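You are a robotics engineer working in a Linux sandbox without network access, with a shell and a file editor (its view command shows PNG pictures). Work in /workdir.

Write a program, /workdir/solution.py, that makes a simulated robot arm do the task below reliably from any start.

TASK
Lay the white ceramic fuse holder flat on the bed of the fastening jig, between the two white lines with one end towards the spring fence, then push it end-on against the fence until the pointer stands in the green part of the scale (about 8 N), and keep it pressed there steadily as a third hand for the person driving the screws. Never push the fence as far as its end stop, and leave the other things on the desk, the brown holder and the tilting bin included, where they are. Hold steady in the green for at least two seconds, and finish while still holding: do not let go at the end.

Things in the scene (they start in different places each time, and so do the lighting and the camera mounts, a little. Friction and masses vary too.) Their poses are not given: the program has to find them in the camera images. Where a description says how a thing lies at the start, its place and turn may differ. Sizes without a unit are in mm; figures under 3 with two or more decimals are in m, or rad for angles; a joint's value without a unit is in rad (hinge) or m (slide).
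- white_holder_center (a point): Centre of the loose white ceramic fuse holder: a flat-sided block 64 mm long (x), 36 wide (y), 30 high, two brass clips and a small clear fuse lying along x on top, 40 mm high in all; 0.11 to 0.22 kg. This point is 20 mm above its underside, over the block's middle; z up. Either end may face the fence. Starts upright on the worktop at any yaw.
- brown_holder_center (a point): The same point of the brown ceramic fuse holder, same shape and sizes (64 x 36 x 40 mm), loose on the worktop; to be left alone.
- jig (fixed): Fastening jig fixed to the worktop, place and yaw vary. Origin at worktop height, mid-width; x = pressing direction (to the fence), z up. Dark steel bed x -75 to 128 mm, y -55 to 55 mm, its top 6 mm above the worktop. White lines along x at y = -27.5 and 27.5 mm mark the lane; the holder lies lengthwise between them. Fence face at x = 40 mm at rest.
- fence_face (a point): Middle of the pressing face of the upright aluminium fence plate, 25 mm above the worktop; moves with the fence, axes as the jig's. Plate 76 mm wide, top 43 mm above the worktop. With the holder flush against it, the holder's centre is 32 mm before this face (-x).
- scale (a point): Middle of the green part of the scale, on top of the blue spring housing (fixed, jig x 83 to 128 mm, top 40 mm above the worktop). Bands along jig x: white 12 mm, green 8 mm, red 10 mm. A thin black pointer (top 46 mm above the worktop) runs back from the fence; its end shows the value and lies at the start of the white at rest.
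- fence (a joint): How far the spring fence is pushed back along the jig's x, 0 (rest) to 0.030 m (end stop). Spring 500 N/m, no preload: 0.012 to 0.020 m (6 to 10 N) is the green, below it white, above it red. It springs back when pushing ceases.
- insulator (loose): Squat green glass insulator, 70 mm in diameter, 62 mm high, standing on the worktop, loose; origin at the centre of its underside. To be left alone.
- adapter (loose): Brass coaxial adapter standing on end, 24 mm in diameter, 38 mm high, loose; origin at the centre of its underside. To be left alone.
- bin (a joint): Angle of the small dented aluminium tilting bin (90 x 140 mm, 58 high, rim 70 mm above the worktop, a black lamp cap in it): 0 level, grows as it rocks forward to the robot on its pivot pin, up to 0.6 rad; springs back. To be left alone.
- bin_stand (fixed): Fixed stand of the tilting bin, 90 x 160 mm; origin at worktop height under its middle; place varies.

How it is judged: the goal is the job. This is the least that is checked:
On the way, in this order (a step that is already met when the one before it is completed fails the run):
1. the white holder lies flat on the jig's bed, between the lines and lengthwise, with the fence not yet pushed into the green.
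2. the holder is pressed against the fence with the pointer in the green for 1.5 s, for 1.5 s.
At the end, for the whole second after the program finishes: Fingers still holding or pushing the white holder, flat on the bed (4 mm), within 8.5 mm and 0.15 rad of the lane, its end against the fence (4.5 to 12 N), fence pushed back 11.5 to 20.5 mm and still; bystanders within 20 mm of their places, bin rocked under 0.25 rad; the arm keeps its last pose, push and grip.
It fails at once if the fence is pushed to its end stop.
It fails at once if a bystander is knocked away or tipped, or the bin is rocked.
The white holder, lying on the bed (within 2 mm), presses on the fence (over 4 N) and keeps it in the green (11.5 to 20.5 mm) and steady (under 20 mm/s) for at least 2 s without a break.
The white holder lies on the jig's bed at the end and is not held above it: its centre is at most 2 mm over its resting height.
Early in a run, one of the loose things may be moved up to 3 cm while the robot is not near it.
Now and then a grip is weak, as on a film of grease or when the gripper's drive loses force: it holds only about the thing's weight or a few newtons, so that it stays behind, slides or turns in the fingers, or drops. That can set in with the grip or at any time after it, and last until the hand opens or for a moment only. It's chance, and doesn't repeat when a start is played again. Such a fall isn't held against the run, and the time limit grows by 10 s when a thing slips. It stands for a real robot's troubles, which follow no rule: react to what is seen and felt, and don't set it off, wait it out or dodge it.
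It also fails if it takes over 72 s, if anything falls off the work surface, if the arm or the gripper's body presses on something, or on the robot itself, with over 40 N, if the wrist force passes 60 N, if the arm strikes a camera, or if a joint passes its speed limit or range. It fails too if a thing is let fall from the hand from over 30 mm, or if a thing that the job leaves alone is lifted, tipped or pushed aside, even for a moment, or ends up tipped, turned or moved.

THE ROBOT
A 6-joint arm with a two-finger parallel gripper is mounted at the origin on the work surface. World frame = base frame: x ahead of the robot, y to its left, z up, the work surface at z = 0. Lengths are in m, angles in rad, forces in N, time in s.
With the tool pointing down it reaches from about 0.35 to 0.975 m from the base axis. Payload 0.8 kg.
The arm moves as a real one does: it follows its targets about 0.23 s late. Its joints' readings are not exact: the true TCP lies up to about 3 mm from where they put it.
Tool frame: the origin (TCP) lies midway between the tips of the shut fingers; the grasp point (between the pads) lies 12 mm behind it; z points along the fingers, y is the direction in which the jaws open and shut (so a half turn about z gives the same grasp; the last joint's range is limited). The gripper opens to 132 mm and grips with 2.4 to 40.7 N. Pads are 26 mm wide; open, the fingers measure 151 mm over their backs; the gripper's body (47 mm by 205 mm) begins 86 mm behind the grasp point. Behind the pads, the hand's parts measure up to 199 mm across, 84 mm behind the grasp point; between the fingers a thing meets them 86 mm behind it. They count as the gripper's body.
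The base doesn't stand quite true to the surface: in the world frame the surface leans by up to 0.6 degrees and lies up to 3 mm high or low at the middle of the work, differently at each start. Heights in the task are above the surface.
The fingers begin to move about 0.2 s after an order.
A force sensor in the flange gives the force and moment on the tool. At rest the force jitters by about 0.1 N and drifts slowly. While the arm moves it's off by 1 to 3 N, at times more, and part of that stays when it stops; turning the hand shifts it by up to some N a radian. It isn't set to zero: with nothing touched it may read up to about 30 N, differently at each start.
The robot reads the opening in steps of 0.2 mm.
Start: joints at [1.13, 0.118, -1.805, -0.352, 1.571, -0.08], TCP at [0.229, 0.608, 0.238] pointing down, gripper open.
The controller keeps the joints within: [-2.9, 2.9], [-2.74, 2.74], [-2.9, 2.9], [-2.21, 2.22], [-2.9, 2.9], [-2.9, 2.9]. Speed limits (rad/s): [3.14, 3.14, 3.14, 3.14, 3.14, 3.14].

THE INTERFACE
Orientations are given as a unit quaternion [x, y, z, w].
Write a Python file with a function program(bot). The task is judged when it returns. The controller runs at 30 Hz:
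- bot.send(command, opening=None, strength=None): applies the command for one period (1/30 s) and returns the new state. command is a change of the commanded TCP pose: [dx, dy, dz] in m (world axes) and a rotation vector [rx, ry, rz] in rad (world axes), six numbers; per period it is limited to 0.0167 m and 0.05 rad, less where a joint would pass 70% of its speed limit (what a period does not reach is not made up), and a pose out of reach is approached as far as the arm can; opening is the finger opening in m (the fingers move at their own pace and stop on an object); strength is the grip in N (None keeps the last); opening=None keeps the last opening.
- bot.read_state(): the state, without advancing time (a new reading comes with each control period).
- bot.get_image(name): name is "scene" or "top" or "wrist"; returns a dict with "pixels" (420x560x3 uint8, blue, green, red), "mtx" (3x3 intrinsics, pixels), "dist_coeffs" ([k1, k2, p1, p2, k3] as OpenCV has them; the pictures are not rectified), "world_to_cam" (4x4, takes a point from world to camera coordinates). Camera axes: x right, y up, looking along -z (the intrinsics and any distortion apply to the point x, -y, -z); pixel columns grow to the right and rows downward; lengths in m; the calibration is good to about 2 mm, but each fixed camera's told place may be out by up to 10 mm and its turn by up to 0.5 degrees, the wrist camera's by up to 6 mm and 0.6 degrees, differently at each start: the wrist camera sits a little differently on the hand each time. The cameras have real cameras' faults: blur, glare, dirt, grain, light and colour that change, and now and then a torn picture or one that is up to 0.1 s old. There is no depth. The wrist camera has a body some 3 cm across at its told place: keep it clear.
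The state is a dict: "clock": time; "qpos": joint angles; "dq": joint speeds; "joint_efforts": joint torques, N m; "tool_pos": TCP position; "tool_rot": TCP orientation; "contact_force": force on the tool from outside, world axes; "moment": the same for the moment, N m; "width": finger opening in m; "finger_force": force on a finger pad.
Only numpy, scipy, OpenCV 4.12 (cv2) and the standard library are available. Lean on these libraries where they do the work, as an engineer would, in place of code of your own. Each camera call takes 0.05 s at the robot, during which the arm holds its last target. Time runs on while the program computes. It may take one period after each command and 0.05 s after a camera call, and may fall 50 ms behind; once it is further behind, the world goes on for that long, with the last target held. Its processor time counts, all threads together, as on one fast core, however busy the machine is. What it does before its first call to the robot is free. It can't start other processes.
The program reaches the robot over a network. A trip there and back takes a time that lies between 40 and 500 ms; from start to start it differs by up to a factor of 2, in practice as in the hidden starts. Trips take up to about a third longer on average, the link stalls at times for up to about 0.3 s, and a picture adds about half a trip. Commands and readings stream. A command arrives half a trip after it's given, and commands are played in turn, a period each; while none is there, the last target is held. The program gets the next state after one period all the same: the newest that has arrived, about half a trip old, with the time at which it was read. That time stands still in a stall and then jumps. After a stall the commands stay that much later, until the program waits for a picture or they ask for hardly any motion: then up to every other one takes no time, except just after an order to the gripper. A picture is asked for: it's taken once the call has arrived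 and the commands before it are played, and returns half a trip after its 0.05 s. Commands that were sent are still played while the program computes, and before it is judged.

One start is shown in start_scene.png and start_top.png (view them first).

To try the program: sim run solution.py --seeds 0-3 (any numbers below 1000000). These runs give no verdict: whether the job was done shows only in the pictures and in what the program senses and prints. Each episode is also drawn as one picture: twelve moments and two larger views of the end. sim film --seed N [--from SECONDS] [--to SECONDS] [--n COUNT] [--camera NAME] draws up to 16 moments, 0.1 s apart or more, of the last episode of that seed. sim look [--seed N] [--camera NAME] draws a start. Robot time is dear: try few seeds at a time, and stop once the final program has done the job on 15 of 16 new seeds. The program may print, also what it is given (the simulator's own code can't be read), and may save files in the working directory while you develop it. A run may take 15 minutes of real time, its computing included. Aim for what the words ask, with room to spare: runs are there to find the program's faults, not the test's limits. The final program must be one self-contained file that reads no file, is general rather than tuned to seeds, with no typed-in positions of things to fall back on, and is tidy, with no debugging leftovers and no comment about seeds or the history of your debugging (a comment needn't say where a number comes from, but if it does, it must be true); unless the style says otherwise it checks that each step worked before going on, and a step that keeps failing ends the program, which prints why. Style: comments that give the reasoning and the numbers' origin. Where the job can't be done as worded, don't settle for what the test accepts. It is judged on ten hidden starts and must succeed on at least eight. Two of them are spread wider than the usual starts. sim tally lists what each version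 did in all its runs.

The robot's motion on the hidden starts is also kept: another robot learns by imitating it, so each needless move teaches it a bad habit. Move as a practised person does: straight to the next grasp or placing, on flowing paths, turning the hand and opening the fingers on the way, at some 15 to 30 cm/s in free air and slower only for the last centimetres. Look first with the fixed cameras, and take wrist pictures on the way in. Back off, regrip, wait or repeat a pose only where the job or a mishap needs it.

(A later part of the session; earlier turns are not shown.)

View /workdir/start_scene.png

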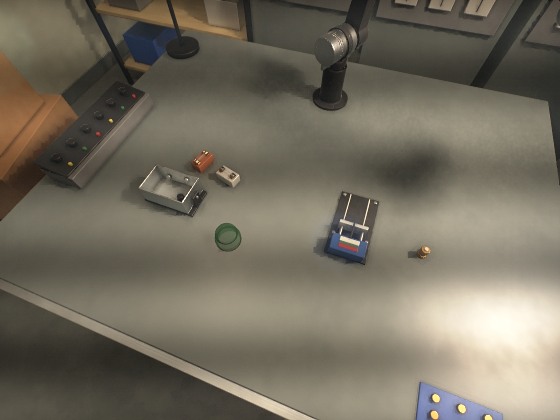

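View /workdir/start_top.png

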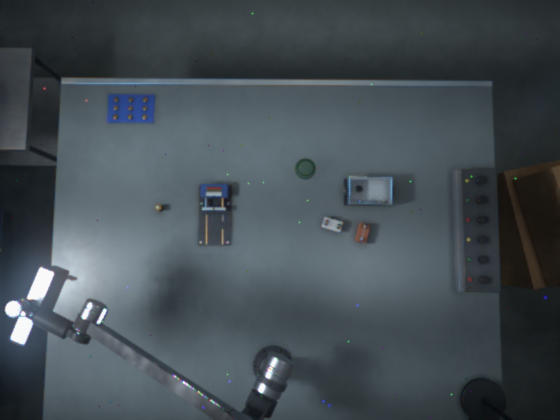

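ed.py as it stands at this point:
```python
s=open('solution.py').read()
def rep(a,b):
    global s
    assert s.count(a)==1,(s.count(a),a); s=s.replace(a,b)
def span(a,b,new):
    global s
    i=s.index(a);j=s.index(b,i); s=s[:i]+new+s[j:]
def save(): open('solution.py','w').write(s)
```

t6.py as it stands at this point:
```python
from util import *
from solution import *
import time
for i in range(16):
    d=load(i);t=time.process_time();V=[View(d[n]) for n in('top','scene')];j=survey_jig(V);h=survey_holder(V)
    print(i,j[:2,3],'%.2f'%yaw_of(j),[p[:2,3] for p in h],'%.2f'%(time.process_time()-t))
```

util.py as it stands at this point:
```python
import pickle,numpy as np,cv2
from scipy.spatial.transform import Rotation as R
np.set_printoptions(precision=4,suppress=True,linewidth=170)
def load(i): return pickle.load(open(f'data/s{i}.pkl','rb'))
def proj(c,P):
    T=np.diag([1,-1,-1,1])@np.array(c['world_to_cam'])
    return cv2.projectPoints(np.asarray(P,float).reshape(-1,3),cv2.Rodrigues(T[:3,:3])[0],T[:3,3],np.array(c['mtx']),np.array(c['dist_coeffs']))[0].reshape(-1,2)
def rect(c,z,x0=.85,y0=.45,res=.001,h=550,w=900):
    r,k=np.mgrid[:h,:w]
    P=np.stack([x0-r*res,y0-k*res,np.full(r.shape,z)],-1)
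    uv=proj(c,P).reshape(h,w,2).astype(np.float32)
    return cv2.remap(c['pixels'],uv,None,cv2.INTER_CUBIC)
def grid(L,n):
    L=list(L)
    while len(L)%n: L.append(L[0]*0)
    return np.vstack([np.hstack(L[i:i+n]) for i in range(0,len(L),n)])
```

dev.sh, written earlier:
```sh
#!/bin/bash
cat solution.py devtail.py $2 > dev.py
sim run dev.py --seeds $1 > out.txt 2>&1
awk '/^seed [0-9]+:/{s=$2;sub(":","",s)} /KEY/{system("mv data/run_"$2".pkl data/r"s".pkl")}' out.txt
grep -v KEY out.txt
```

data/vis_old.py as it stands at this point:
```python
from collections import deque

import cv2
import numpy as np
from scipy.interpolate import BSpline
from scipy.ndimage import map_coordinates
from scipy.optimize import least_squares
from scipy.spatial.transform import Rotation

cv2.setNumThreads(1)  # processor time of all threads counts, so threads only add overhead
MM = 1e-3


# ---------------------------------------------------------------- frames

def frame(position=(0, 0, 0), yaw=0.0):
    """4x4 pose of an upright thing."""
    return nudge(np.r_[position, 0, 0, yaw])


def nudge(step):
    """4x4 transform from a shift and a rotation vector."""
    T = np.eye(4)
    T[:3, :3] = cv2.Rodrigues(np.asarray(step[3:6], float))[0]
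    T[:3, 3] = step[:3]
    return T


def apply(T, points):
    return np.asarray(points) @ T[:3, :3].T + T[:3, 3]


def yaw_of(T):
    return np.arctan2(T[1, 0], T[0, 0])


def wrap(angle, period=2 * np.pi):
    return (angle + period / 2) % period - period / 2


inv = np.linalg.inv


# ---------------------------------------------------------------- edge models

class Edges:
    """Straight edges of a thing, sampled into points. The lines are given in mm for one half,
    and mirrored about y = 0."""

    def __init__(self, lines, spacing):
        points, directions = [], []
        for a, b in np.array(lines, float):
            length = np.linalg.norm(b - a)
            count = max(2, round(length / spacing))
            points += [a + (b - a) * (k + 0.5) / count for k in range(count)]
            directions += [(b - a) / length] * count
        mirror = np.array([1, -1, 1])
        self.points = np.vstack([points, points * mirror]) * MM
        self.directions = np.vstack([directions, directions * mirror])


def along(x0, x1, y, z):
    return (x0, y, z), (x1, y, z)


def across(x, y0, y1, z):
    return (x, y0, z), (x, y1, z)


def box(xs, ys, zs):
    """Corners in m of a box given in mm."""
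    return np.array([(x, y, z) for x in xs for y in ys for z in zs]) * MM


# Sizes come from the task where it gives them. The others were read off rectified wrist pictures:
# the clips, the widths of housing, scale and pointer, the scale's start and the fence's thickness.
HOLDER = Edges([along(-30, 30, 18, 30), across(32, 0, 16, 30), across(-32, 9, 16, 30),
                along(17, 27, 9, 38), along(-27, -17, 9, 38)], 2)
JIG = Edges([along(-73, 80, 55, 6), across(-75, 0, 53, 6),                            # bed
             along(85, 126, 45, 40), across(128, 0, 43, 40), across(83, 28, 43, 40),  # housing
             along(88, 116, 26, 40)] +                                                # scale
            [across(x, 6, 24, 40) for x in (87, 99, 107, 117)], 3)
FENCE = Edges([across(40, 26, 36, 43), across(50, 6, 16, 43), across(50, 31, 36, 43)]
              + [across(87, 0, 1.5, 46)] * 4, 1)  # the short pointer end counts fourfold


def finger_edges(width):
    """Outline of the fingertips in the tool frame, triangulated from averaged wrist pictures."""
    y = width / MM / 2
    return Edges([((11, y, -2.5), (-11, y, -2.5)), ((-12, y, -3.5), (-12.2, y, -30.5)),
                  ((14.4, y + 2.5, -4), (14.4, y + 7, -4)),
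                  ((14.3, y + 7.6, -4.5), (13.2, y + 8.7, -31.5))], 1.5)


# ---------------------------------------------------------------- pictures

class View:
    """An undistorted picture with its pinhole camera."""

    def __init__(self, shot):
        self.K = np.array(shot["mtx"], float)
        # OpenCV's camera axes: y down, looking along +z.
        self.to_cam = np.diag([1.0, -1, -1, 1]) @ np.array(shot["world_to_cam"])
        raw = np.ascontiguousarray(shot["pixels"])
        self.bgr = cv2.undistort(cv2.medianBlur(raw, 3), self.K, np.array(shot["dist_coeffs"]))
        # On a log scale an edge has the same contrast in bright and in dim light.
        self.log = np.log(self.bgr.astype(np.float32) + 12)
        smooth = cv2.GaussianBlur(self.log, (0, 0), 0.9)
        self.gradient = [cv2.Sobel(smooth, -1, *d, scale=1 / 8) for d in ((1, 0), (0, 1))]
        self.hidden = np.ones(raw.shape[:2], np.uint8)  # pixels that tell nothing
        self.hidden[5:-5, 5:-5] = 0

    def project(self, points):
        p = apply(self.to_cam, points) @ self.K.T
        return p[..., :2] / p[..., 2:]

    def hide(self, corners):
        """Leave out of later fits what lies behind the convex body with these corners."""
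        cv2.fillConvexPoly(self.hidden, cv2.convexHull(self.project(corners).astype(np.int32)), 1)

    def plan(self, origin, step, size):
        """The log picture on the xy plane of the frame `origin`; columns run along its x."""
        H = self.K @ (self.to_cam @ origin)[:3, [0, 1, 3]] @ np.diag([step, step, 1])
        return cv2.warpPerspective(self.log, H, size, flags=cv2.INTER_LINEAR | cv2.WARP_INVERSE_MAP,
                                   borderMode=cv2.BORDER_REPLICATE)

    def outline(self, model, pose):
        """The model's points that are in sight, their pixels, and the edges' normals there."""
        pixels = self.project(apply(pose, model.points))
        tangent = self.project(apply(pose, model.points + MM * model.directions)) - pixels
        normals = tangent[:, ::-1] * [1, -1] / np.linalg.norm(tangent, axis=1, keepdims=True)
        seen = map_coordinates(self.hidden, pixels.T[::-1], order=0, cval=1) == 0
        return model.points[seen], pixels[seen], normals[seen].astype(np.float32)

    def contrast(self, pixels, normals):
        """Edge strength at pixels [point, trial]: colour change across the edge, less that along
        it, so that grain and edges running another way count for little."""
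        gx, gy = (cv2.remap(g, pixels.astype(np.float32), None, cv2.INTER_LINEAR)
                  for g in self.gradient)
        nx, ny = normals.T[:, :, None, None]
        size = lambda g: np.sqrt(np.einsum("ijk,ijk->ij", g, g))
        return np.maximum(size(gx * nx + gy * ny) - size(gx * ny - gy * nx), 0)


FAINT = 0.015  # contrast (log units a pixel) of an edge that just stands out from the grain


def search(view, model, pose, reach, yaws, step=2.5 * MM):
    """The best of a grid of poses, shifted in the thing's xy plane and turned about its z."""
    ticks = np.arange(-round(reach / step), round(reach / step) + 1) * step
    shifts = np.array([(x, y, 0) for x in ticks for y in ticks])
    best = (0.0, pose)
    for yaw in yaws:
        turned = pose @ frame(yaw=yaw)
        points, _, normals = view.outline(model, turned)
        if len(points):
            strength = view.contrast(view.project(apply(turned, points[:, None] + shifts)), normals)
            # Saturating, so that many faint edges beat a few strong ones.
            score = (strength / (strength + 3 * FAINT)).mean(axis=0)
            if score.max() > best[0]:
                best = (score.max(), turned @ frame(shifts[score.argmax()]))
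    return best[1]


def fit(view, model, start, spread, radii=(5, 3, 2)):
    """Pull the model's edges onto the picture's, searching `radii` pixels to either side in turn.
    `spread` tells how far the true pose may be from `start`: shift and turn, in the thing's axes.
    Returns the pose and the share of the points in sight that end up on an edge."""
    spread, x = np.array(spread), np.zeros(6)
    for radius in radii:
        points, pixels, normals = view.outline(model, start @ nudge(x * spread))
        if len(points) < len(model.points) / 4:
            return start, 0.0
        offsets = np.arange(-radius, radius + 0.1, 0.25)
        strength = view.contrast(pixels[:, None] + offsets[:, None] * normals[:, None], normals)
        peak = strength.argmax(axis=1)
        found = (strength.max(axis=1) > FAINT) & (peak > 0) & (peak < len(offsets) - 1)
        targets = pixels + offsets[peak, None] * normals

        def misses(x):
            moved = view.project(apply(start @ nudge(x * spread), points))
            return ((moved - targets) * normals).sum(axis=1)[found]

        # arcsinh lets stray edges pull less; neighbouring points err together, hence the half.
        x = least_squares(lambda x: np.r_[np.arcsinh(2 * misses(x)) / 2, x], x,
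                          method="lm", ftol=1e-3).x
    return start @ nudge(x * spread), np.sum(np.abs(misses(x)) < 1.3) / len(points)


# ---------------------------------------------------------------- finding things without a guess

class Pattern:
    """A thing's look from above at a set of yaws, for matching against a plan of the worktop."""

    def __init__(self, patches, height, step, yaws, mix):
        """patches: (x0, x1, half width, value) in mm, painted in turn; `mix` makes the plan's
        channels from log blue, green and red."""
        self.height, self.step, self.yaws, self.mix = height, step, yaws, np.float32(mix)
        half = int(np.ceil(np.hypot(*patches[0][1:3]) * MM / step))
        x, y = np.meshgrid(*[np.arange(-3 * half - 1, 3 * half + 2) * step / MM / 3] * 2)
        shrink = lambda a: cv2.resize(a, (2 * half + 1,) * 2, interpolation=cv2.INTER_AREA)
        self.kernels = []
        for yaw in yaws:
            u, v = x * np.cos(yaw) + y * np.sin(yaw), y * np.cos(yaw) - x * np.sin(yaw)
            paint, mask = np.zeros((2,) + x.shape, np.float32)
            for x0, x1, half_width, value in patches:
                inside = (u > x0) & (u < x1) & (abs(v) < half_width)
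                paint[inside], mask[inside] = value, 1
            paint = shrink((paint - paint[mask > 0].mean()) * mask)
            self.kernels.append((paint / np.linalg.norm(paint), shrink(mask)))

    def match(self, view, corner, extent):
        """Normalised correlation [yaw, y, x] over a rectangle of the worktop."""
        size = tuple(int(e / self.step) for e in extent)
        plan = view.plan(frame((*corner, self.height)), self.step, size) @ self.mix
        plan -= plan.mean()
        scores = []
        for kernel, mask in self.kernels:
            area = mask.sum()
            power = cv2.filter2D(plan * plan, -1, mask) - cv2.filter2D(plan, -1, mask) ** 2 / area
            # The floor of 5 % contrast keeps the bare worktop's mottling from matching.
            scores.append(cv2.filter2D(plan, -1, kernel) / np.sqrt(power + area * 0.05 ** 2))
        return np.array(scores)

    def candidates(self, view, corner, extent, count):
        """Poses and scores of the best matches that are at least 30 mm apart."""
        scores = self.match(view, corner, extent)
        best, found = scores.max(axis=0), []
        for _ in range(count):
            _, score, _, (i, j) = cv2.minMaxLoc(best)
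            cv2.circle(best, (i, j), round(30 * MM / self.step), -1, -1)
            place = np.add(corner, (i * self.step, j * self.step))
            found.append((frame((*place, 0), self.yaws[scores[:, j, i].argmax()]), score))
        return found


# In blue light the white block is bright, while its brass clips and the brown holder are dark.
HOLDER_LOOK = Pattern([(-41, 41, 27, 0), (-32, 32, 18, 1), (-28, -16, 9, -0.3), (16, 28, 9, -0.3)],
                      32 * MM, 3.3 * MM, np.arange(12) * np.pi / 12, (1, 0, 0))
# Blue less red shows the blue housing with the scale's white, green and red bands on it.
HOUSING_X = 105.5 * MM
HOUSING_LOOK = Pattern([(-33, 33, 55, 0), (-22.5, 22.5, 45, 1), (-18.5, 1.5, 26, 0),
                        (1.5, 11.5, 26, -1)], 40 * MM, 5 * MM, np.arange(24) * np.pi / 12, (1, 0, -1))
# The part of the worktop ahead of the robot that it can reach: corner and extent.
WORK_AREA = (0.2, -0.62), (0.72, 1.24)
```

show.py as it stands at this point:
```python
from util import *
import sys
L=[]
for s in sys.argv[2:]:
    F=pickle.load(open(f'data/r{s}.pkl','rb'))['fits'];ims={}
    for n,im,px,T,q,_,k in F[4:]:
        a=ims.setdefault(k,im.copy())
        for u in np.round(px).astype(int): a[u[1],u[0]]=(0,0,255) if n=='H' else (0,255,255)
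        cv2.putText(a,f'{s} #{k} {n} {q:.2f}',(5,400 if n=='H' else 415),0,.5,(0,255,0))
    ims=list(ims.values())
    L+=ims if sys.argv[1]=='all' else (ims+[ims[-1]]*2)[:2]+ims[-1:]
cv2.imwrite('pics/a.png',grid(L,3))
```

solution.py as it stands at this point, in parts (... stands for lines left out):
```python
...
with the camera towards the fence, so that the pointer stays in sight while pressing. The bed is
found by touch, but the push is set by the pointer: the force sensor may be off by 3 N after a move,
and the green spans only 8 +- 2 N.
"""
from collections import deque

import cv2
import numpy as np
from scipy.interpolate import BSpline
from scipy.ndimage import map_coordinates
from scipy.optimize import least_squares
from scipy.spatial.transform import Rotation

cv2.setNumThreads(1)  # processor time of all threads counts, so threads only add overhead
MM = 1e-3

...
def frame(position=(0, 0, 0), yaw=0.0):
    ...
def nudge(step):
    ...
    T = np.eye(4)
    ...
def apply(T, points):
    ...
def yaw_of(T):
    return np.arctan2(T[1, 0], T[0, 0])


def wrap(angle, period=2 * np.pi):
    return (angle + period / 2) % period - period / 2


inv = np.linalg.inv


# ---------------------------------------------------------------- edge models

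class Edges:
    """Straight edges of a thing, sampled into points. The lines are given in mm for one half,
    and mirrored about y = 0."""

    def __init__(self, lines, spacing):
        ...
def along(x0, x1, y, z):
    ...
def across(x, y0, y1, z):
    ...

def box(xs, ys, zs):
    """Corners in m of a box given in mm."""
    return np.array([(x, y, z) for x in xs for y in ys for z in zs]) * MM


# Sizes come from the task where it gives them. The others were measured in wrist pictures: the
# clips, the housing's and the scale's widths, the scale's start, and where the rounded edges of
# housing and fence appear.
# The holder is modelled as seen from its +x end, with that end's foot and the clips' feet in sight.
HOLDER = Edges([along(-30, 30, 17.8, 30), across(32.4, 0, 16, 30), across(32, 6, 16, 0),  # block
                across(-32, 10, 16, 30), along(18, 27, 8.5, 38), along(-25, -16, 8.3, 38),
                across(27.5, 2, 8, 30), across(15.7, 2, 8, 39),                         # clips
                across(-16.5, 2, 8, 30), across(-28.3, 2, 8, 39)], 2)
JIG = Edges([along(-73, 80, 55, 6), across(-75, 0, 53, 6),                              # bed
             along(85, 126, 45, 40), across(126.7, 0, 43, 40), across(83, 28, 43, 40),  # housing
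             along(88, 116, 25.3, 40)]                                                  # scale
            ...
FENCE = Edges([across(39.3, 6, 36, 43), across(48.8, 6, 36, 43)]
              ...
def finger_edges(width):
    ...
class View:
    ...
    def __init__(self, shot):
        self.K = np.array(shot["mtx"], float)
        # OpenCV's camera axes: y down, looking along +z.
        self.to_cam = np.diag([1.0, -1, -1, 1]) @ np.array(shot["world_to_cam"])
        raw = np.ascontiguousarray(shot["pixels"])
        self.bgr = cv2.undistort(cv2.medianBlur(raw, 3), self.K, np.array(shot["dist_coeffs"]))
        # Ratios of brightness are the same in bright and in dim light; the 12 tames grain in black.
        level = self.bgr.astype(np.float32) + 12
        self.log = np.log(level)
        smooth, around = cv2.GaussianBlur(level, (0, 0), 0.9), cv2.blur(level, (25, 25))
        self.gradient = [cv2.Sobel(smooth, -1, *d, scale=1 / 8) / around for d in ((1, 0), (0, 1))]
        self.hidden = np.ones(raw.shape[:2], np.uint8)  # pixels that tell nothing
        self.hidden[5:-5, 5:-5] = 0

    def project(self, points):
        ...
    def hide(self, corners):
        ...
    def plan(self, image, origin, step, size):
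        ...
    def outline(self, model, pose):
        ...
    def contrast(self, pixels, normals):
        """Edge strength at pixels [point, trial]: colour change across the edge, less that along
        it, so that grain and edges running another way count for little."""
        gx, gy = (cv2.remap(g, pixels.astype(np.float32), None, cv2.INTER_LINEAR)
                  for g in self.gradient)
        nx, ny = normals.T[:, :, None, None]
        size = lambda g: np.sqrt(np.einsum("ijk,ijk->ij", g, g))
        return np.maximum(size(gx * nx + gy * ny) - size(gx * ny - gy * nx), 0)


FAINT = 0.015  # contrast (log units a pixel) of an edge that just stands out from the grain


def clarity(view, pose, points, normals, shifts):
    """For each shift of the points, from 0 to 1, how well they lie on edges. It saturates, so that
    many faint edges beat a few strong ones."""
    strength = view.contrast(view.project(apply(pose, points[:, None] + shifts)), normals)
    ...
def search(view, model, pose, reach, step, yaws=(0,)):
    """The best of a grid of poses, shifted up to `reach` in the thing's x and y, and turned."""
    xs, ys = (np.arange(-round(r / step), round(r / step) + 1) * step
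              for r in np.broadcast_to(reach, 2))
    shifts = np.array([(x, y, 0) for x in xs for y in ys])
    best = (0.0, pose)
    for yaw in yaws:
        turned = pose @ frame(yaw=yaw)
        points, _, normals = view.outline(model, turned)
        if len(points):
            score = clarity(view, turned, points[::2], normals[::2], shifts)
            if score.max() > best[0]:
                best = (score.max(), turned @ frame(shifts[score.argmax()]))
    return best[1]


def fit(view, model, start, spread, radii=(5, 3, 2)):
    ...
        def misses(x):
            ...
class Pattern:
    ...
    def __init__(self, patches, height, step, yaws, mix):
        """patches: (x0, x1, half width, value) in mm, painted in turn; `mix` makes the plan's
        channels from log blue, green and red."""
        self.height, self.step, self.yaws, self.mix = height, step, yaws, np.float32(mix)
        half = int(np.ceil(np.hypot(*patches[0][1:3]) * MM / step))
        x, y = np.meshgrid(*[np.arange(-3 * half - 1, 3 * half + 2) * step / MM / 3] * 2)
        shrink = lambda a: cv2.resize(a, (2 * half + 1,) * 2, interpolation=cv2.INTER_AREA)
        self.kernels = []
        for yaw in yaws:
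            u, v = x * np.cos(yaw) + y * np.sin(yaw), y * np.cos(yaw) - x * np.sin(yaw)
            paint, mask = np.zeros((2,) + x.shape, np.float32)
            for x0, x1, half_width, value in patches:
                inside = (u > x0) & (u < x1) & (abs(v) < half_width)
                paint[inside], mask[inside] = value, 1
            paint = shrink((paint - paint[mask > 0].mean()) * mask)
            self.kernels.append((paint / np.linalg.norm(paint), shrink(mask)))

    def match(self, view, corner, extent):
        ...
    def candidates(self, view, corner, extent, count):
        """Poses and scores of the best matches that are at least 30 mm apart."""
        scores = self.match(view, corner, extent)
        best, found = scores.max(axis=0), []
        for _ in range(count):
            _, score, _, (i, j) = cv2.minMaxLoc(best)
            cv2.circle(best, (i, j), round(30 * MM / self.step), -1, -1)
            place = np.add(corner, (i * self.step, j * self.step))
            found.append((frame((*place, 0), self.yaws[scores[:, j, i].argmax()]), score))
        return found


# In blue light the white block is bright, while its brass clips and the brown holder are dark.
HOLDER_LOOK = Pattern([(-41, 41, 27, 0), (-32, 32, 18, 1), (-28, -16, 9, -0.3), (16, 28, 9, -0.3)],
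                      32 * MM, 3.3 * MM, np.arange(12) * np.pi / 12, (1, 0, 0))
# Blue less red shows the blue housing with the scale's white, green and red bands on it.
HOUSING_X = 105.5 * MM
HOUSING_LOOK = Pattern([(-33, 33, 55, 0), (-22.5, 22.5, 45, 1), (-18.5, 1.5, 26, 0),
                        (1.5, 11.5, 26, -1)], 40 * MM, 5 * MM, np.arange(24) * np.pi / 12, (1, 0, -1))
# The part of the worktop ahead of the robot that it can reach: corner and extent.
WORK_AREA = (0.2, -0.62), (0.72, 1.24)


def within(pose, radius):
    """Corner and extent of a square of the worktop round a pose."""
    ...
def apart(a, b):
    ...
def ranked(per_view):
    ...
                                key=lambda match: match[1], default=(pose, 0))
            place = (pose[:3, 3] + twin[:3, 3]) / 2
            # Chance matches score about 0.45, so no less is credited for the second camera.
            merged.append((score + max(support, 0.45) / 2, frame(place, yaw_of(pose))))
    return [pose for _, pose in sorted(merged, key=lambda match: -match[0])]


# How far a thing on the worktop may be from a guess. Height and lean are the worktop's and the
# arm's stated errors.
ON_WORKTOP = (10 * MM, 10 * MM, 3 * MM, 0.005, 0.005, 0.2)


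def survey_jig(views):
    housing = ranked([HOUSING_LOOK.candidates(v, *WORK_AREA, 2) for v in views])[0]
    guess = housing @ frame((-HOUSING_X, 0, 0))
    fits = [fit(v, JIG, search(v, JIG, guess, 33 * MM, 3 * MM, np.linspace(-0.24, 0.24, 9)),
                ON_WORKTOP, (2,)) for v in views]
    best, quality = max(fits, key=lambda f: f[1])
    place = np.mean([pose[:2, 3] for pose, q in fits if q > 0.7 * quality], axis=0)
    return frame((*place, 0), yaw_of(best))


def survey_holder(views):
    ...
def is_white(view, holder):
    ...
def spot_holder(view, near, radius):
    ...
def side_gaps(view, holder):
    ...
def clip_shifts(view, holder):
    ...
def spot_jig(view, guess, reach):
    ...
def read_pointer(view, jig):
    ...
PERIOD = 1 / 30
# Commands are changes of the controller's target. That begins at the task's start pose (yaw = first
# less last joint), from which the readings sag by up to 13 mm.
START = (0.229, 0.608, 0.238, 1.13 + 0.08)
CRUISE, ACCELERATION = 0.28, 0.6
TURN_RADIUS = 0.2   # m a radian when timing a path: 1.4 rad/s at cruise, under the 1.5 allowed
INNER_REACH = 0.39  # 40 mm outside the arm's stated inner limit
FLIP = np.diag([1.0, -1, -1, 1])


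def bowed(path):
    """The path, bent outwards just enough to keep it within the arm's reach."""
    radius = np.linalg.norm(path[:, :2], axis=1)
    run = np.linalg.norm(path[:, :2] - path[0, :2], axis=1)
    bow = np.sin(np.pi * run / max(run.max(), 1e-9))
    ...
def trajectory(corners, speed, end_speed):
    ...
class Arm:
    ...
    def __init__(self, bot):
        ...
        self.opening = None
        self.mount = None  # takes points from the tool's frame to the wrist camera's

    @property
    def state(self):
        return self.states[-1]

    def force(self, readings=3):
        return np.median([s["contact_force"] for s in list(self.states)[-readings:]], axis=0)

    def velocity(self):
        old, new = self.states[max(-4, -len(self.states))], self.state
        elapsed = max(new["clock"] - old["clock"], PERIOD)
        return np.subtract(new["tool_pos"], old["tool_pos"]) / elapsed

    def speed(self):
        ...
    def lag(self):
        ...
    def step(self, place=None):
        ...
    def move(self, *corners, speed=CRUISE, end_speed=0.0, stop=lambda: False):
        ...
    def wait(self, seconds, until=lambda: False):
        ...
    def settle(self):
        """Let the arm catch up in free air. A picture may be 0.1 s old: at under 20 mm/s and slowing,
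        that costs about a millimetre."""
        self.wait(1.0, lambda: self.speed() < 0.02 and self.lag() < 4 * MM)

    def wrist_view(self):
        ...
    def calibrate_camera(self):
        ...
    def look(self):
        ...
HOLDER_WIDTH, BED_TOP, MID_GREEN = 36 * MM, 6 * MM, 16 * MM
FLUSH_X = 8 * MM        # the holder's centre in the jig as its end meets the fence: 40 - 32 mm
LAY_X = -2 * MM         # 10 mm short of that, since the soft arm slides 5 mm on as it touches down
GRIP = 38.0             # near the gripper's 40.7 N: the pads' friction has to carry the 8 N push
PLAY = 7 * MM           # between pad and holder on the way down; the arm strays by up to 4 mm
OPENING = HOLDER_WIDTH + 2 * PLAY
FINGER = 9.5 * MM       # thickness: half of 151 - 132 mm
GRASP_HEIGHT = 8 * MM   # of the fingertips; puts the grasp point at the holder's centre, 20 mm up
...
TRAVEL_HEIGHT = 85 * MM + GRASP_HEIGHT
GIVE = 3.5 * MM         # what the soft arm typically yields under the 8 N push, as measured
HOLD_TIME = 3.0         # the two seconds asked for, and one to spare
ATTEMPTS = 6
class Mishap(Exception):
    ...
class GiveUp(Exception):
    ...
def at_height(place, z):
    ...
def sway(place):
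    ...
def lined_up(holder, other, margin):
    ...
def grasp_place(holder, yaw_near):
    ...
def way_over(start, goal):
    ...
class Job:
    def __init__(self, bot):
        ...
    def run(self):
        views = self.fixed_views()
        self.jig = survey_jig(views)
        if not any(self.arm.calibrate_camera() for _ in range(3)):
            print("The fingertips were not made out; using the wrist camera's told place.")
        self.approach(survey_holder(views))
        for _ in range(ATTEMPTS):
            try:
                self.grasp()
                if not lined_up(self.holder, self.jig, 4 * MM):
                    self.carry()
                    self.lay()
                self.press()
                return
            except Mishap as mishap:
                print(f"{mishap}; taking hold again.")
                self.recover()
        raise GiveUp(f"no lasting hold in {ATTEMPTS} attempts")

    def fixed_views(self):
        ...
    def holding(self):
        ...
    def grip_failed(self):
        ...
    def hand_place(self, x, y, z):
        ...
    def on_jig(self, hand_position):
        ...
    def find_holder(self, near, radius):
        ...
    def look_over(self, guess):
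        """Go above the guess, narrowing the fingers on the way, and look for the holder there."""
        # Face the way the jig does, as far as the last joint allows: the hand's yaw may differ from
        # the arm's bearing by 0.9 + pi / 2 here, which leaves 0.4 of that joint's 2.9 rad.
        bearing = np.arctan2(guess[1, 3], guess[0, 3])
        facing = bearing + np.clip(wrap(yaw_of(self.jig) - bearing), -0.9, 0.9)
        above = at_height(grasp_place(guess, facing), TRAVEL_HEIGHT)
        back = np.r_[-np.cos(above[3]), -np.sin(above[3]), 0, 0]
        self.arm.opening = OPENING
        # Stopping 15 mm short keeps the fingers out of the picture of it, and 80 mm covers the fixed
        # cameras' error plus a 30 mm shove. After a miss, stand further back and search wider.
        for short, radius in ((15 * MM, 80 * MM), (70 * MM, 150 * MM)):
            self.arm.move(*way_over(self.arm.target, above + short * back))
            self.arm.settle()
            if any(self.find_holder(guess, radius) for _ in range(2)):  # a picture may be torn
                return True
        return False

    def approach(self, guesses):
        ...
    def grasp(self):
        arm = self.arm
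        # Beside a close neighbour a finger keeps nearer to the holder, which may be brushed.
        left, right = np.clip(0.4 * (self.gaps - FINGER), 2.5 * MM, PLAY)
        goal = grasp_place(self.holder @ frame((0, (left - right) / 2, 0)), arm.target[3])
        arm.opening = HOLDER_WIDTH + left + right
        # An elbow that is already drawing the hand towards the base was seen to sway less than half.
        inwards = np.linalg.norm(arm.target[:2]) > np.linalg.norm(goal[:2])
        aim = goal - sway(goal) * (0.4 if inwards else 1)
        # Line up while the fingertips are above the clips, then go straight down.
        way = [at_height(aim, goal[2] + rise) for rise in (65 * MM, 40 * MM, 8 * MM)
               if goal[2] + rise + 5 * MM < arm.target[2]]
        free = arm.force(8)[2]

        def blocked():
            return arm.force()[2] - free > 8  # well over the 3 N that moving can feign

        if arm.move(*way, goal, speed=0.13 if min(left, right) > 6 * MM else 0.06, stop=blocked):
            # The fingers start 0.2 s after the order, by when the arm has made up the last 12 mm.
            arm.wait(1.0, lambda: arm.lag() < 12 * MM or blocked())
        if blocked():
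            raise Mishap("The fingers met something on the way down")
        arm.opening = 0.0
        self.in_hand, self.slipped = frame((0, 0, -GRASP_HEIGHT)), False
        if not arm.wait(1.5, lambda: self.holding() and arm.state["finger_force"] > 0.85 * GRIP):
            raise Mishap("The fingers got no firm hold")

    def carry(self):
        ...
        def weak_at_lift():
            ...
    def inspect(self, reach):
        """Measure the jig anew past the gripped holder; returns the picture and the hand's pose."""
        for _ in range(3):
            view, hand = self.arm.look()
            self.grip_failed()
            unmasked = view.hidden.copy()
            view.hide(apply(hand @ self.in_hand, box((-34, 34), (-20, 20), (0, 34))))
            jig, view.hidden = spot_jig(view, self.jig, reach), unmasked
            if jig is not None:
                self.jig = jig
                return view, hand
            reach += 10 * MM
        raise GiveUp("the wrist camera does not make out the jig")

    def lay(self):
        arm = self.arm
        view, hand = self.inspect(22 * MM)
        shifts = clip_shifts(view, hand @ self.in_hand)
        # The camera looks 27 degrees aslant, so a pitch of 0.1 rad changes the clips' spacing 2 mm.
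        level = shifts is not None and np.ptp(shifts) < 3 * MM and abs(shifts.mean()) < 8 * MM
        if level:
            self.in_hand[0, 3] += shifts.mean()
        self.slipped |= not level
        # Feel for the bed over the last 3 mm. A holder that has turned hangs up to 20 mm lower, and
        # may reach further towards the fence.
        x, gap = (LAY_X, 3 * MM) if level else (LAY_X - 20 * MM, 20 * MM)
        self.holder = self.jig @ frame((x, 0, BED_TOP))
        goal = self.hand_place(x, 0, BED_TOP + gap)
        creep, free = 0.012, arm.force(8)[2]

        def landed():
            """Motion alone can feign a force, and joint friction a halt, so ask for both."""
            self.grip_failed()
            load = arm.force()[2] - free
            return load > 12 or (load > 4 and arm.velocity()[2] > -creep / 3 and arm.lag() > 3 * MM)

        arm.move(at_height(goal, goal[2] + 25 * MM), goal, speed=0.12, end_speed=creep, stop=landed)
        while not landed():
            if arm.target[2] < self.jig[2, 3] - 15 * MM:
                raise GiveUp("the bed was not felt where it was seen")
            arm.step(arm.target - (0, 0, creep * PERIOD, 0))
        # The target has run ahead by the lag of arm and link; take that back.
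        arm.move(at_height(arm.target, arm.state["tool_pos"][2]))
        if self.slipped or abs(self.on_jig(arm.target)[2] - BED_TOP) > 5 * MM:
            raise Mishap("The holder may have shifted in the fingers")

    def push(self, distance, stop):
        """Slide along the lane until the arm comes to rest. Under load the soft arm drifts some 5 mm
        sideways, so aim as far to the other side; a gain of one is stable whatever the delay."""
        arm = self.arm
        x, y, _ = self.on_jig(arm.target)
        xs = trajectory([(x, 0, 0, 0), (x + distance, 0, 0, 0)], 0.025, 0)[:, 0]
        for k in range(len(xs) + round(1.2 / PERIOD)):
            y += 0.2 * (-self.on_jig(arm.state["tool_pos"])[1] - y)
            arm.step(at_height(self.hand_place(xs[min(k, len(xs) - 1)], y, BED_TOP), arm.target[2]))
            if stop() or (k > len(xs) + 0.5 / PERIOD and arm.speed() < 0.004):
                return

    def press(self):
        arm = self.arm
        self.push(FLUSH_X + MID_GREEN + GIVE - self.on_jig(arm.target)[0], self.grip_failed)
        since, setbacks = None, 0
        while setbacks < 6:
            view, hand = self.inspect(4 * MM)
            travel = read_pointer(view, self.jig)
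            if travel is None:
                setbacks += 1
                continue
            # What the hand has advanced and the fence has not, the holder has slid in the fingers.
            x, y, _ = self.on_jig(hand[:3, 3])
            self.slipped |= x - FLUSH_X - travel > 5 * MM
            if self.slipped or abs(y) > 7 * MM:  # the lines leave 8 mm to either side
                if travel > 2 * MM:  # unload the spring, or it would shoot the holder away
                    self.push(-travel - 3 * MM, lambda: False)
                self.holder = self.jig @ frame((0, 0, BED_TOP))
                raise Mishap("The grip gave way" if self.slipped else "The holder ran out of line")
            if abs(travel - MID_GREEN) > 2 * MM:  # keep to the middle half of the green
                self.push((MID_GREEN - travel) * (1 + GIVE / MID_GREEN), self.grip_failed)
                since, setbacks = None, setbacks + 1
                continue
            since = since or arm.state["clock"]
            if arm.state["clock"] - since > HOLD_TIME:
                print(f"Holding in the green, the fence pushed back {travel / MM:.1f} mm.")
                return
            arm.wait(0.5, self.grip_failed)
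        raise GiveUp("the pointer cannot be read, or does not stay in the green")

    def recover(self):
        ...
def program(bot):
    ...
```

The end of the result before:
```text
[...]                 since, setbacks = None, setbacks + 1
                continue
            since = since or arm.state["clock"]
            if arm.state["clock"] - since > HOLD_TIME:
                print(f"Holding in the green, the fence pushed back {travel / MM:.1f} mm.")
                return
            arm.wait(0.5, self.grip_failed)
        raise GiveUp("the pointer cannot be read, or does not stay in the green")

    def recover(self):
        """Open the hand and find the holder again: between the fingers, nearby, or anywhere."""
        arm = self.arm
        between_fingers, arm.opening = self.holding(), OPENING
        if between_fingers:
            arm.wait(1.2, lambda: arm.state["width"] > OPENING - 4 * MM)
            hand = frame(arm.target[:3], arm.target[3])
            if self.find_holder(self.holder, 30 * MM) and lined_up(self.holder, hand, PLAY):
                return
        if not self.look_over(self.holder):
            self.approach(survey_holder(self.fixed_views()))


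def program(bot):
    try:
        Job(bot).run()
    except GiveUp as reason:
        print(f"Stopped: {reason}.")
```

```bash
cd /workdir; python3 - <<'E'
from ed import *
span("    xs, ys = (np.arange","    best = (0.0",'''    ticks = np.arange(-round(reach / step), round(reach / step) + 1) * step
    shifts = np.array([(x, y, 0) for x in ticks for y in ticks])
''')
rep("self.bgr = cv2.undistort","bgr = cv2.undistort");rep("level = self.bgr","level = bgr")
rep('''        size = lambda g: np.sqrt(np.einsum("ijk,ijk->ij", g, g))
        return np.maximum(size(gx * nx + gy * ny) - size(gx * ny - gy * nx), 0)''','''        normal, tangential = (np.sqrt(np.einsum("ijk,ijk->ij", g, g))
                              for g in (gx * nx + gy * ny, gx * ny - gy * nx))
        return np.maximum(normal - tangential, 0)''')
rep("contrast (log units a pixel) of an edge that just stands out from the grain","1.5 % of the local brightness a pixel; the holder's sides measure ten times that")
rep('''        shrink = lambda a: cv2.resize(a, (2 * half + 1,) * 2, interpolation=cv2.INTER_AREA)
''','')
rep('''            paint = shrink((paint - paint[mask > 0].mean()) * mask)
            self.kernels.append((paint / np.linalg.norm(paint), shrink(mask)))''','''            paint, mask = (cv2.resize(fine, (2 * half + 1,) * 2, interpolation=cv2.INTER_AREA)
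                           for fine in ((paint - paint[mask > 0].mean()) * mask, mask))
            self.kernels.append((paint / np.linalg.norm(paint), mask))''')
rep('''`mix` makes the plan's
        channels from log blue, green and red.''','''`mix` weighs log blue,
        green and red into the one channel that is matched.''')
rep("(1.5, 11.5, 26, -1)], 40 * MM,","(1.5, 11.5, 26, -1)],\n                       40 * MM,")
rep("\n\ninv = np.linalg.inv\n","");rep("import numpy as np\n","import numpy as np\nfrom numpy.linalg import inv\n")
rep("rounded edges of\n# housing and fence appear.","rounded edges of\n# block, housing and fence appear.")
rep('''# How far a thing on the worktop may be from a guess. Height and lean are the worktop's and the
# arm's stated errors.''','''# How far a thing on the worktop is typically from a guess, in shift and turn. Height and lean
# follow from the worktop's stated errors of up to 3 mm and 0.01 rad.''')
rep("def survey_jig(views):\n",'def survey_jig(views):\n    """The jig\'s rough pose, or None: its housing is found by colour, the rest by its edges."""\n')
rep('''    place = np.mean([pose[:2, 3] for pose, q''','''    if quality < 0.6:  # in trials the better camera scored about 0.8 or more
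        return None
    place = np.mean([pose[:2, 3] for pose, q''')
rep('''        views = self.fixed_views()
        self.jig = survey_jig(views)
''','''        for _ in range(3):
            views = self.fixed_views()
            self.jig = survey_jig(views)
            if self.jig is not None:
                break
        else:
            raise GiveUp("the fixed cameras do not show the jig")
''')
rep("FLIP = np.diag([1.0, -1, -1, 1])\n",'''FLIP = np.diag([1.0, -1, -1, 1])  # from the tool's frame (z down) to the hand's (z up)


def reachable(place):
    """The nearest place that is 10 mm inside the stated reach. Beyond the reach the controller
    would cut commands short, and its target would part from the one kept here."""
    radius = np.linalg.norm(place[:2])
    return np.r_[place[:2] * np.clip(radius, 0.36, 0.965) / radius, place[2:]]
''')
rep("self.arm.target, above + short * back))","self.arm.target, reachable(above + short * back)))")
rep('''A picture may be 0.1 s old: at under 20 mm/s and slowing,
        that costs about a millimetre.''','''A picture may be 0.1 s old, which at under 20 mm/s
        costs no more than 2 mm.''')
rep("keeps the fingers out of the picture of it, and 80 mm covers the fixed","helps the camera see past the fingers, and 80 mm covers the fixed")
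rep("An elbow that is already drawing the hand towards the base was seen to sway less than half.","An elbow that is already drawing the hand inwards was seen to sway under half as much.")
rep('''Under load the soft arm drifts some 5 mm
        sideways, so aim as far to the other side; a gain of one is stable whatever the delay."""''','''Under load the soft arm drifts some
        5 mm sideways, so aim as far to the other side as it is off: a gain of one is stable
        whatever the link's delay."""''')
rep("    def force(self, readings=3):\n",'    def force(self, readings=3):\n        """Median of the last readings. The sensor has no zero, so only changes mean anything."""\n')
rep("    def lay(self):\n",'    def lay(self):\n        """Set the holder down in the lane, short of the fence, by sight and then by touch."""\n')
rep("    def press(self):\n",'    def press(self):\n        """Push to mid-green, 14 mm before the end stop, and watch the pointer while holding."""\n')
save()
E
sed -i 's/view\.bgr/(np.exp(view.log)-11.5).astype(np.uint8)/' devtail.py
awk 'length>100{print FNR": "length}' solution.py; python3 t6.py | head -2
cat > ends.py <<'E'
from util import *
import sys,glob,os
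L=[]
for s in sys.argv[1:]:
    f=cv2.imread(max(glob.glob(f'pics/film_*_{s}.png'),key=os.path.getmtime))
    a=np.hstack([f[675:1125,100:430],np.vstack([f[:225,:300],f[450:675,900:]])]);cv2.putText(a,s,(5,440),0,.7,(0,255,255),2);L.append(a)
cv2.imwrite('pics/a.png',grid(L,3))
E
sim run solution.py --seeds 100-107 | grep -v drawn; python3 ends.py {100..107}
```

View /workdir/pics/a.png

```text
0 [0.5503 0.0753] -0.40 [array([ 0.464, -0.351]), array([ 0.6422, -0.3494]), array([ 0.6488, -0.3972])] 0.62
1 [0.5245 0.0975] 0.37 [array([ 0.6043, -0.2916]), array([ 0.7131, -0.1943]), array([0.8105, 0.4855])] 0.61
seed 100: ran (19.43 s, 0.53 s of it while the program computed)
  peaks (forces smoothed over 0.04 s; joint_speed as a share of its limit): {'wrist_N': 16.02, 'joint_speed': 0.32}
  printed:
    Holding in the green, the fence pushed back 14.2 mm.
seed 101: ran (27.33 s, 0.54 s of it while the program computed)
  peaks (forces smoothed over 0.04 s; joint_speed as a share of its limit): {'wrist_N': 18.4, 'joint_speed': 0.25}
  printed:
    The holder ran out of line; taking hold again.
    Holding in the green, the fence pushed back 15.8 mm.
seed 102: ran (19.02 s, 0.53 s of it while the program computed)
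  peaks (forces smoothed over 0.04 s; joint_speed as a share of its limit): {'wrist_N': 18.57, 'joint_speed': 0.36}
  printed:
    Holding in the green, the fence pushed back 15.2 mm.
seed 103: ran (19.18 s, 0.53 s of it while the program computed)
  peaks (forces smoothed over 0.04 s; joint_speed as a share of its limit): {'wrist_N': 18.83, 'joint_speed': 0.44}
  printed:
    Holding in the green, the fence pushed back 15.8 mm.
seed 104: ran (19.37 s, 0.55 s of it while the program computed)
  peaks (forces smoothed over 0.04 s; joint_speed as a share of its limit): {'wrist_N': 14.62, 'joint_speed': 0.19}
  printed:
    Holding in the green, the fence pushed back 14.5 mm.
seed 105: ran (19.73 s, 0.53 s of it while the program computed)
  peaks (forces smoothed over 0.04 s; joint_speed as a share of its limit): {'wrist_N': 18.04, 'joint_speed': 0.31}
  printed:
    Holding in the green, the fence pushed back 15.5 mm.
seed 106: ran (17.76 s, 0.53 s of it while the program computed)
  peaks (forces smoothed over 0.04 s; joint_speed as a share of its limit): {'wrist_N': 19.38, 'joint_speed': 0.46}
  printed:
    Holding in the green, the fence pushed back 15.5 mm.
seed 107: ran (20.02 s, 0.53 s of it while the program computed)
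  peaks (forces smoothed over 0.04 s; joint_speed as a share of its limit): {'wrist_N': 21.08, 'joint_speed': 0.39}
  printed:
    Holding in the green, the fence pushed back 16.0 mm.
8 run
```

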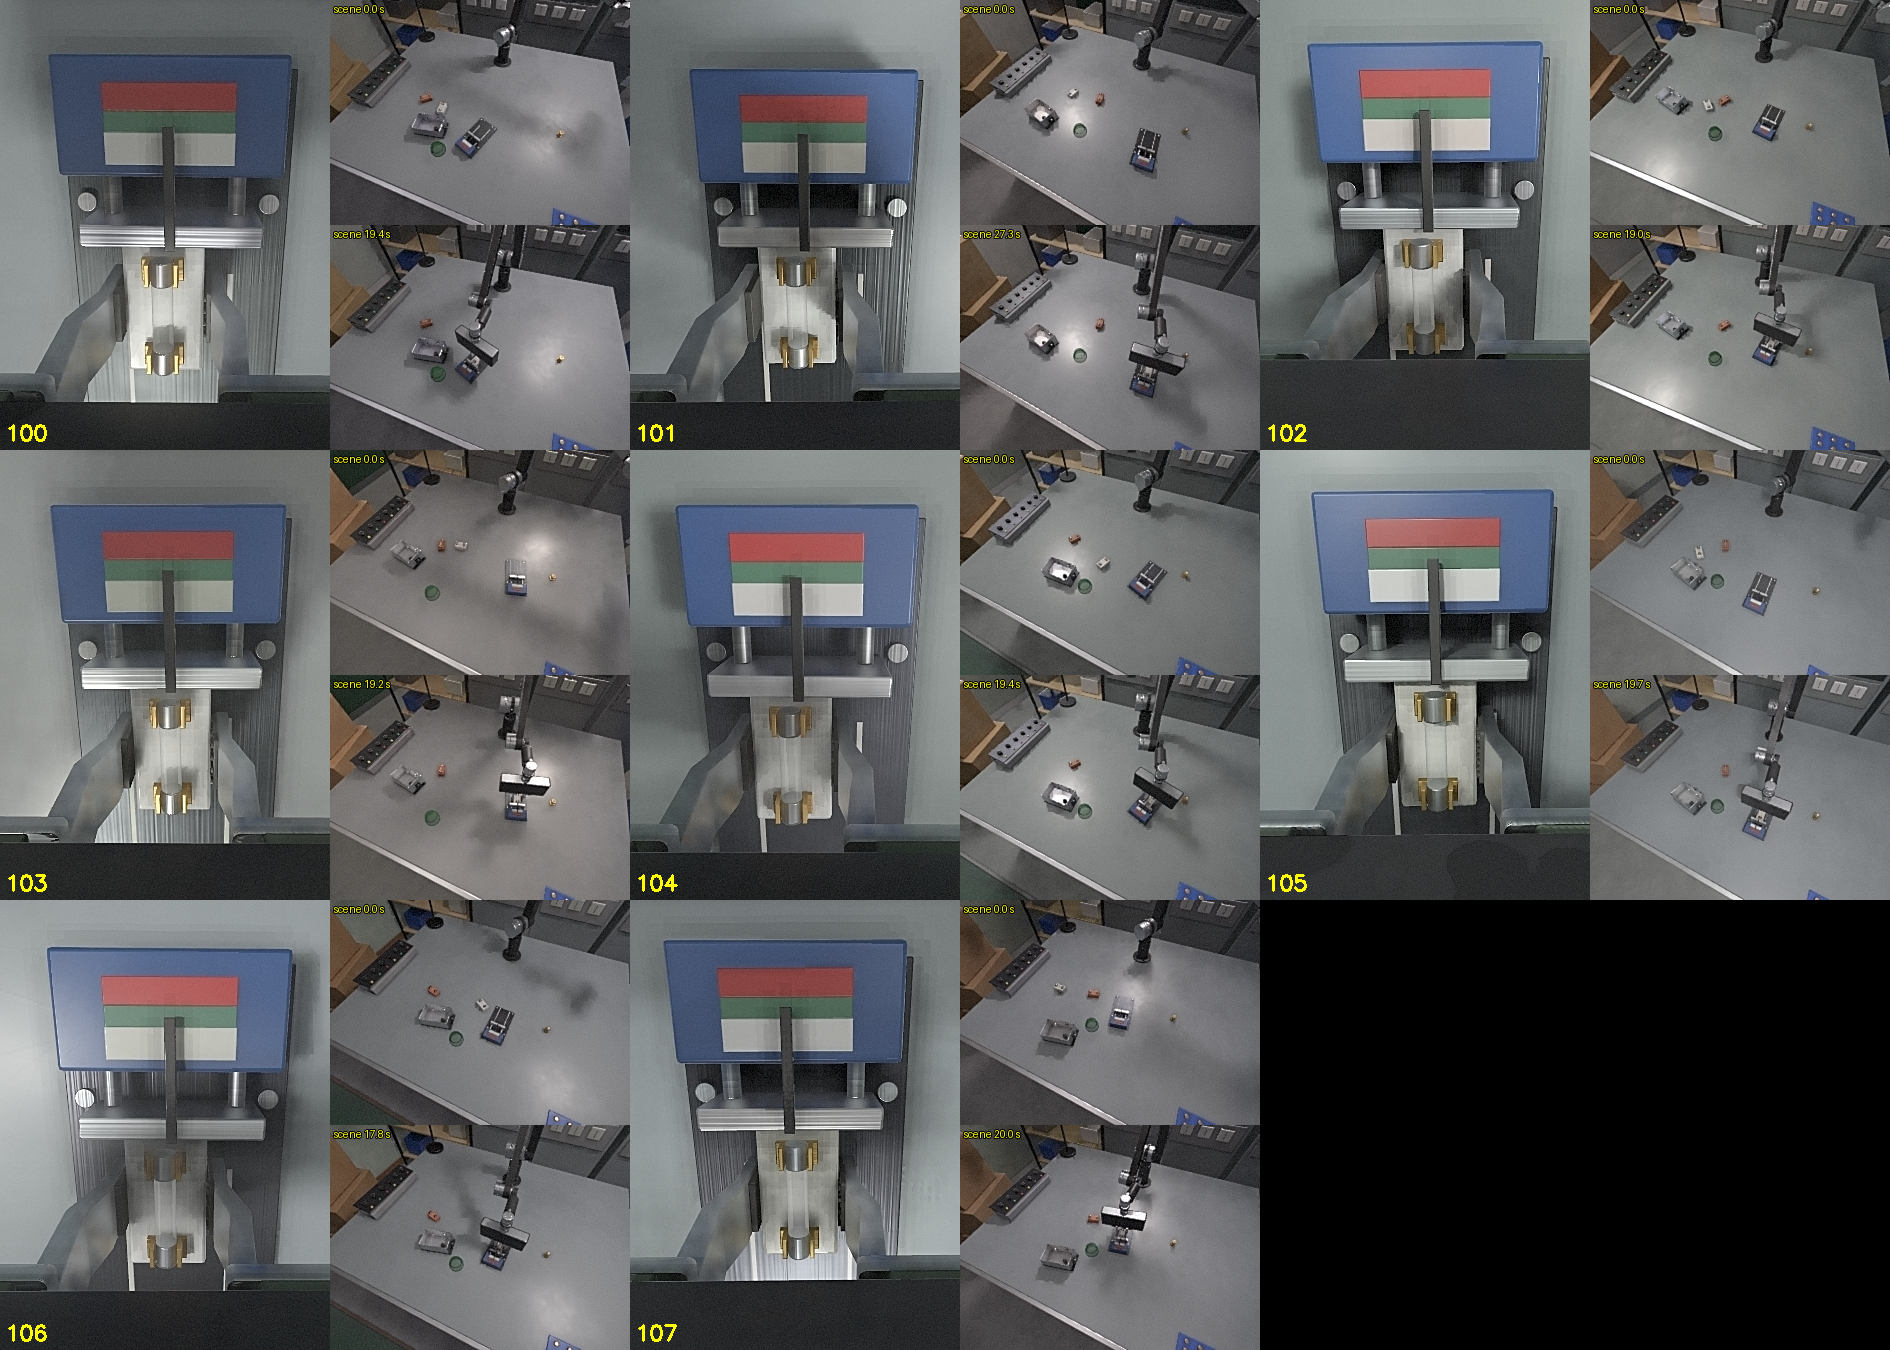

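```bash
cd /workdir; ./dev.sh 101; cat > lat.py <<'E'
from util import *
from solution import apply,inv,yaw_of
import sys
for n in sys.argv[2:]:
    G=pickle.load(open(f'data/r{n}.pkl','rb'));S=G['steps'];J=[f for f in G['fits'] if f[0]=='J'][-1][3]
    i=[k for m,k in G['marks'] if m=='press'][0];d=yaw_of(J)-np.arctan2(J[1,3],J[0,3])
    f=lambda p:np.round(apply(inv(J),p[:3])*1e3,1)
    print(n,'r %.2f skew %.2f'%(np.hypot(*J[:2,3]),d),[float(f(S[min(i+k,len(S)-1)]['tool_pos'])[1]) for k in range(-20,80,10)])
    if sys.argv[1]=='v':
        for s in S[i-30:i+90:3]: print('%.2f'%s['clock'],f(s['cmd']),f(s['tool_pos']),np.round(J[:3,:3].T@(s['contact_force']-S[i-30]['contact_force']),1))
E
python3 lat.py v 101; python3 lat.py s 2 3 4 5 6 7 8 9 10 12 14
```

```text
seed 101: ran (20.01 s, 0.69 s of it while the program computed)
  peaks (forces smoothed over 0.04 s; joint_speed as a share of its limit): {'wrist_N': 16.75, 'joint_speed': 0.24}
  printed:
    1.1 approach 
    5.8 grasp [43. 43.]
    7.4 carry 
    11.2 lay 
      inhand [0.5 0.2]
    13.1 press [-2.   0.   5.4]
    15.2 pointer 14.5 onjig [21.7  6.2  3.9] ff 38
    Holding in the green, the fence pushed back 14.5 mm.
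    J0.86 J0.95 F1.00 F0.83 H0.81 J0.85 J0.79 J0.81 J0.79 J0.78 J0.76 J0.79
seed 101 drawn, picture: /workdir/pics/film_48_101.png
1 run
101 r 0.61 skew -0.31 [1.3, 1.4, 2.1, 2.1, 2.3, 3.2, 5.2, 6.2, 6.2, 6.2]
12.12 [-2.3  1.  14.7] [ 2.3  1.6 35.1] [0. 0. 0.]
12.22 [-2.3  1.  13.5] [ 0.7  1.4 26.5] [-0.7  0.2 -0.4]
12.32 [-2.3  1.  12.3] [-0.6  1.2 20.5] [ 0.1 -0.2 -0.8]
12.43 [-2.3  1.  11.1] [-0.5  1.3 17.6] [ 0.1  0.1 -0.8]
12.52 [-2.3  1.   9.9] [-1.   1.2 15.5] [-0.1 -0.5 -0.8]
12.62 [-2.3  1.   8.7] [-1.3  1.2 13.7] [-0.5 -0.5 -0.6]
12.72 [-2.3  1.   7.5] [-1.4  1.2 12.3] [-0.9  0.2 -0.3]
12.82 [-2.3  1.   6.3] [-0.2  1.4 12.3] [-1.2  0.1  3.8]
12.93 [-2.3  1.   6.9] [ 0.9  1.7 12.3] [-1.9 -0.1  5.7]
13.02 [-2.3  1.  11.3] [ 1.8  1.9 12.3] [-2.2 -0.4  8.3]
13.11 [-1.9  0.8 12.3] [ 2.3  2.1 12.4] [-2.7 -0.5  8.7]
13.22 [-0.4  0.4 12.3] [ 2.3  2.1 12.4] [-2.4 -0.7  8.8]
13.32 [ 1.2  0.2 12.3] [ 2.3  2.  12.4] [-1.2  0.1  7.7]
13.42 [ 3.3  0.1 12.3] [ 2.3  2.1 12.4] [0.1 0.2 7.4]
13.53 [ 5.7  0.1 12.3] [ 2.2  2.1 12.3] [0.5 0.1 7.7]
13.61 [ 8.2  0.1 12.2] [ 2.2  2.1 12.3] [0.1 0.1 6.2]
13.71 [10.6  0.  12.2] [ 2.2  2.1 12.2] [-0.6 -0.3  4.8]
13.82 [13.1 -0.  12.2] [ 3.3  2.4 12.2] [-2.8 -0.3  6.2]
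13.91 [15.5 -0.2 12.2] [ 5.2  2.6 12.2] [-2.8 -0.5  6.4]
14.02 [17.9 -0.4 12.2] [ 7.8  2.9 12.2] [-3.1 -1.   5.7]
14.12 [20.4 -0.6 12.1] [10.1  3.2 12.2] [-4.7 -0.9  8.2]
14.22 [22.8 -0.9 12.1] [12.1  3.7 12.2] [-6.1 -0.7  8.7]
14.32 [25.3 -1.3 12.1] [14.   4.3 12.2] [-6.7 -1.6 10.2]
14.42 [27.2 -1.8 12.1] [15.8  4.9 12.2] [-7.6 -2.1 11.7]
14.53 [27.2 -2.4 12.1] [17.8  5.7 12.2] [-9.7 -2.4 13.1]
14.62 [27.2 -3.1 12.1] [19.4  6.1 12.2] [-10.7  -1.5  13.5]
14.71 [27.2 -3.5 12.1] [20.5  6.2 12.2] [-11.3  -2.1  13.7]
14.82 [27.2 -3.8 12.1] [21.   6.2 12.2] [-11.6  -0.9  14.2]
14.92 [27.2 -3.9 12.1] [21.2  6.2 12.2] [-11.4  -1.1  14.5]
15.22 [27.2 -3.9 12.1] [21.3  6.2 12.3] [-11.4  -1.   14.8]
15.31 [27.2 -3.9 12.1] [21.3  6.2 12.3] [-11.9  -1.2  14.6]
15.41 [27.2 -3.9 12.1] [21.3  6.2 12.3] [-11.8  -1.4  14.7]
15.51 [27.2 -3.9 12.1] [21.3  6.2 12.3] [-11.6  -1.2  14.8]
15.60 [27.2 -3.9 12.1] [21.3  6.2 12.3] [-11.4  -1.4  14.7]
15.91 [27.2 -3.9 12.1] [21.3  6.2 12.3] [-11.7  -1.3  14.8]
16.00 [27.2 -3.9 12.1] [21.3  6.2 12.3] [-11.7  -1.4  14.7]
16.11 [27.2 -3.9 12.1] [21.3  6.2 12.3] [-11.8  -1.3  14.4]
16.21 [27.2 -3.9 12.1] [21.3  6.2 12.3] [-11.5  -1.7  14.6]
16.31 [27.2 -3.9 12.1] [21.3  6.2 12.3] [-11.5  -1.1  14.5]
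16.59 [27.2 -3.9 12.1] [21.3  6.2 12.3] [-11.7  -1.   14.6]
2 r 0.55 skew -0.74 [0.7, 1.6, 3.9, 2.4, -1.1, -1.1, 2.1, 2.6, 2.6, 2.6]
3 r 0.46 skew -0.39 [0.5, 1.0, 2.4, 1.0, 0.8, 1.7, 1.8, 1.8, 1.8, 1.8]
4 r 0.57 skew -0.48 [0.1, 0.5, 1.8, 1.3, 0.7, -0.4, 0.4, 1.2, 1.2, 1.2]
5 r 0.59 skew -0.49 [0.9, 1.4, 2.8, 2.3, 2.1, 0.7, 1.6, 2.6, 2.9, 2.9]
6 r 0.54 skew -0.36 [4.1, 4.8, 5.8, 5.2, 4.5, 4.3, 4.0, 4.2, 4.4, 4.4]
7 r 0.53 skew -0.69 [1.5, 1.8, 4.5, 2.2, -2.0, -2.1, 1.1, 2.0, 2.0, 2.1]
8 r 0.46 skew -0.15 [0.9, 1.1, 1.2, 1.1, 0.9, 1.1, 1.4, 1.6, 1.6, 1.6]
9 r 0.50 skew 0.03 [-1.7, -1.9, -2.8, -2.4, -2.6, -3.4, -3.3, -3.2, -3.2, -3.2]
10 r 0.51 skew -0.34 [0.2, 0.9, 2.1, 1.0, 0.7, -0.2, 0.8, 1.3, 1.3, 1.3]
12 r 0.50 skew -0.80 [-2.0, -0.5, 2.4, 0.8, -1.3, -2.7, 0.1, 1.8, 1.9, 2.3]
14 r 0.53 skew -0.04 [-3.4, -2.9, -2.7, -2.7, -2.8, -3.3, -3.2, -3.2, -3.2, -3.2]
```

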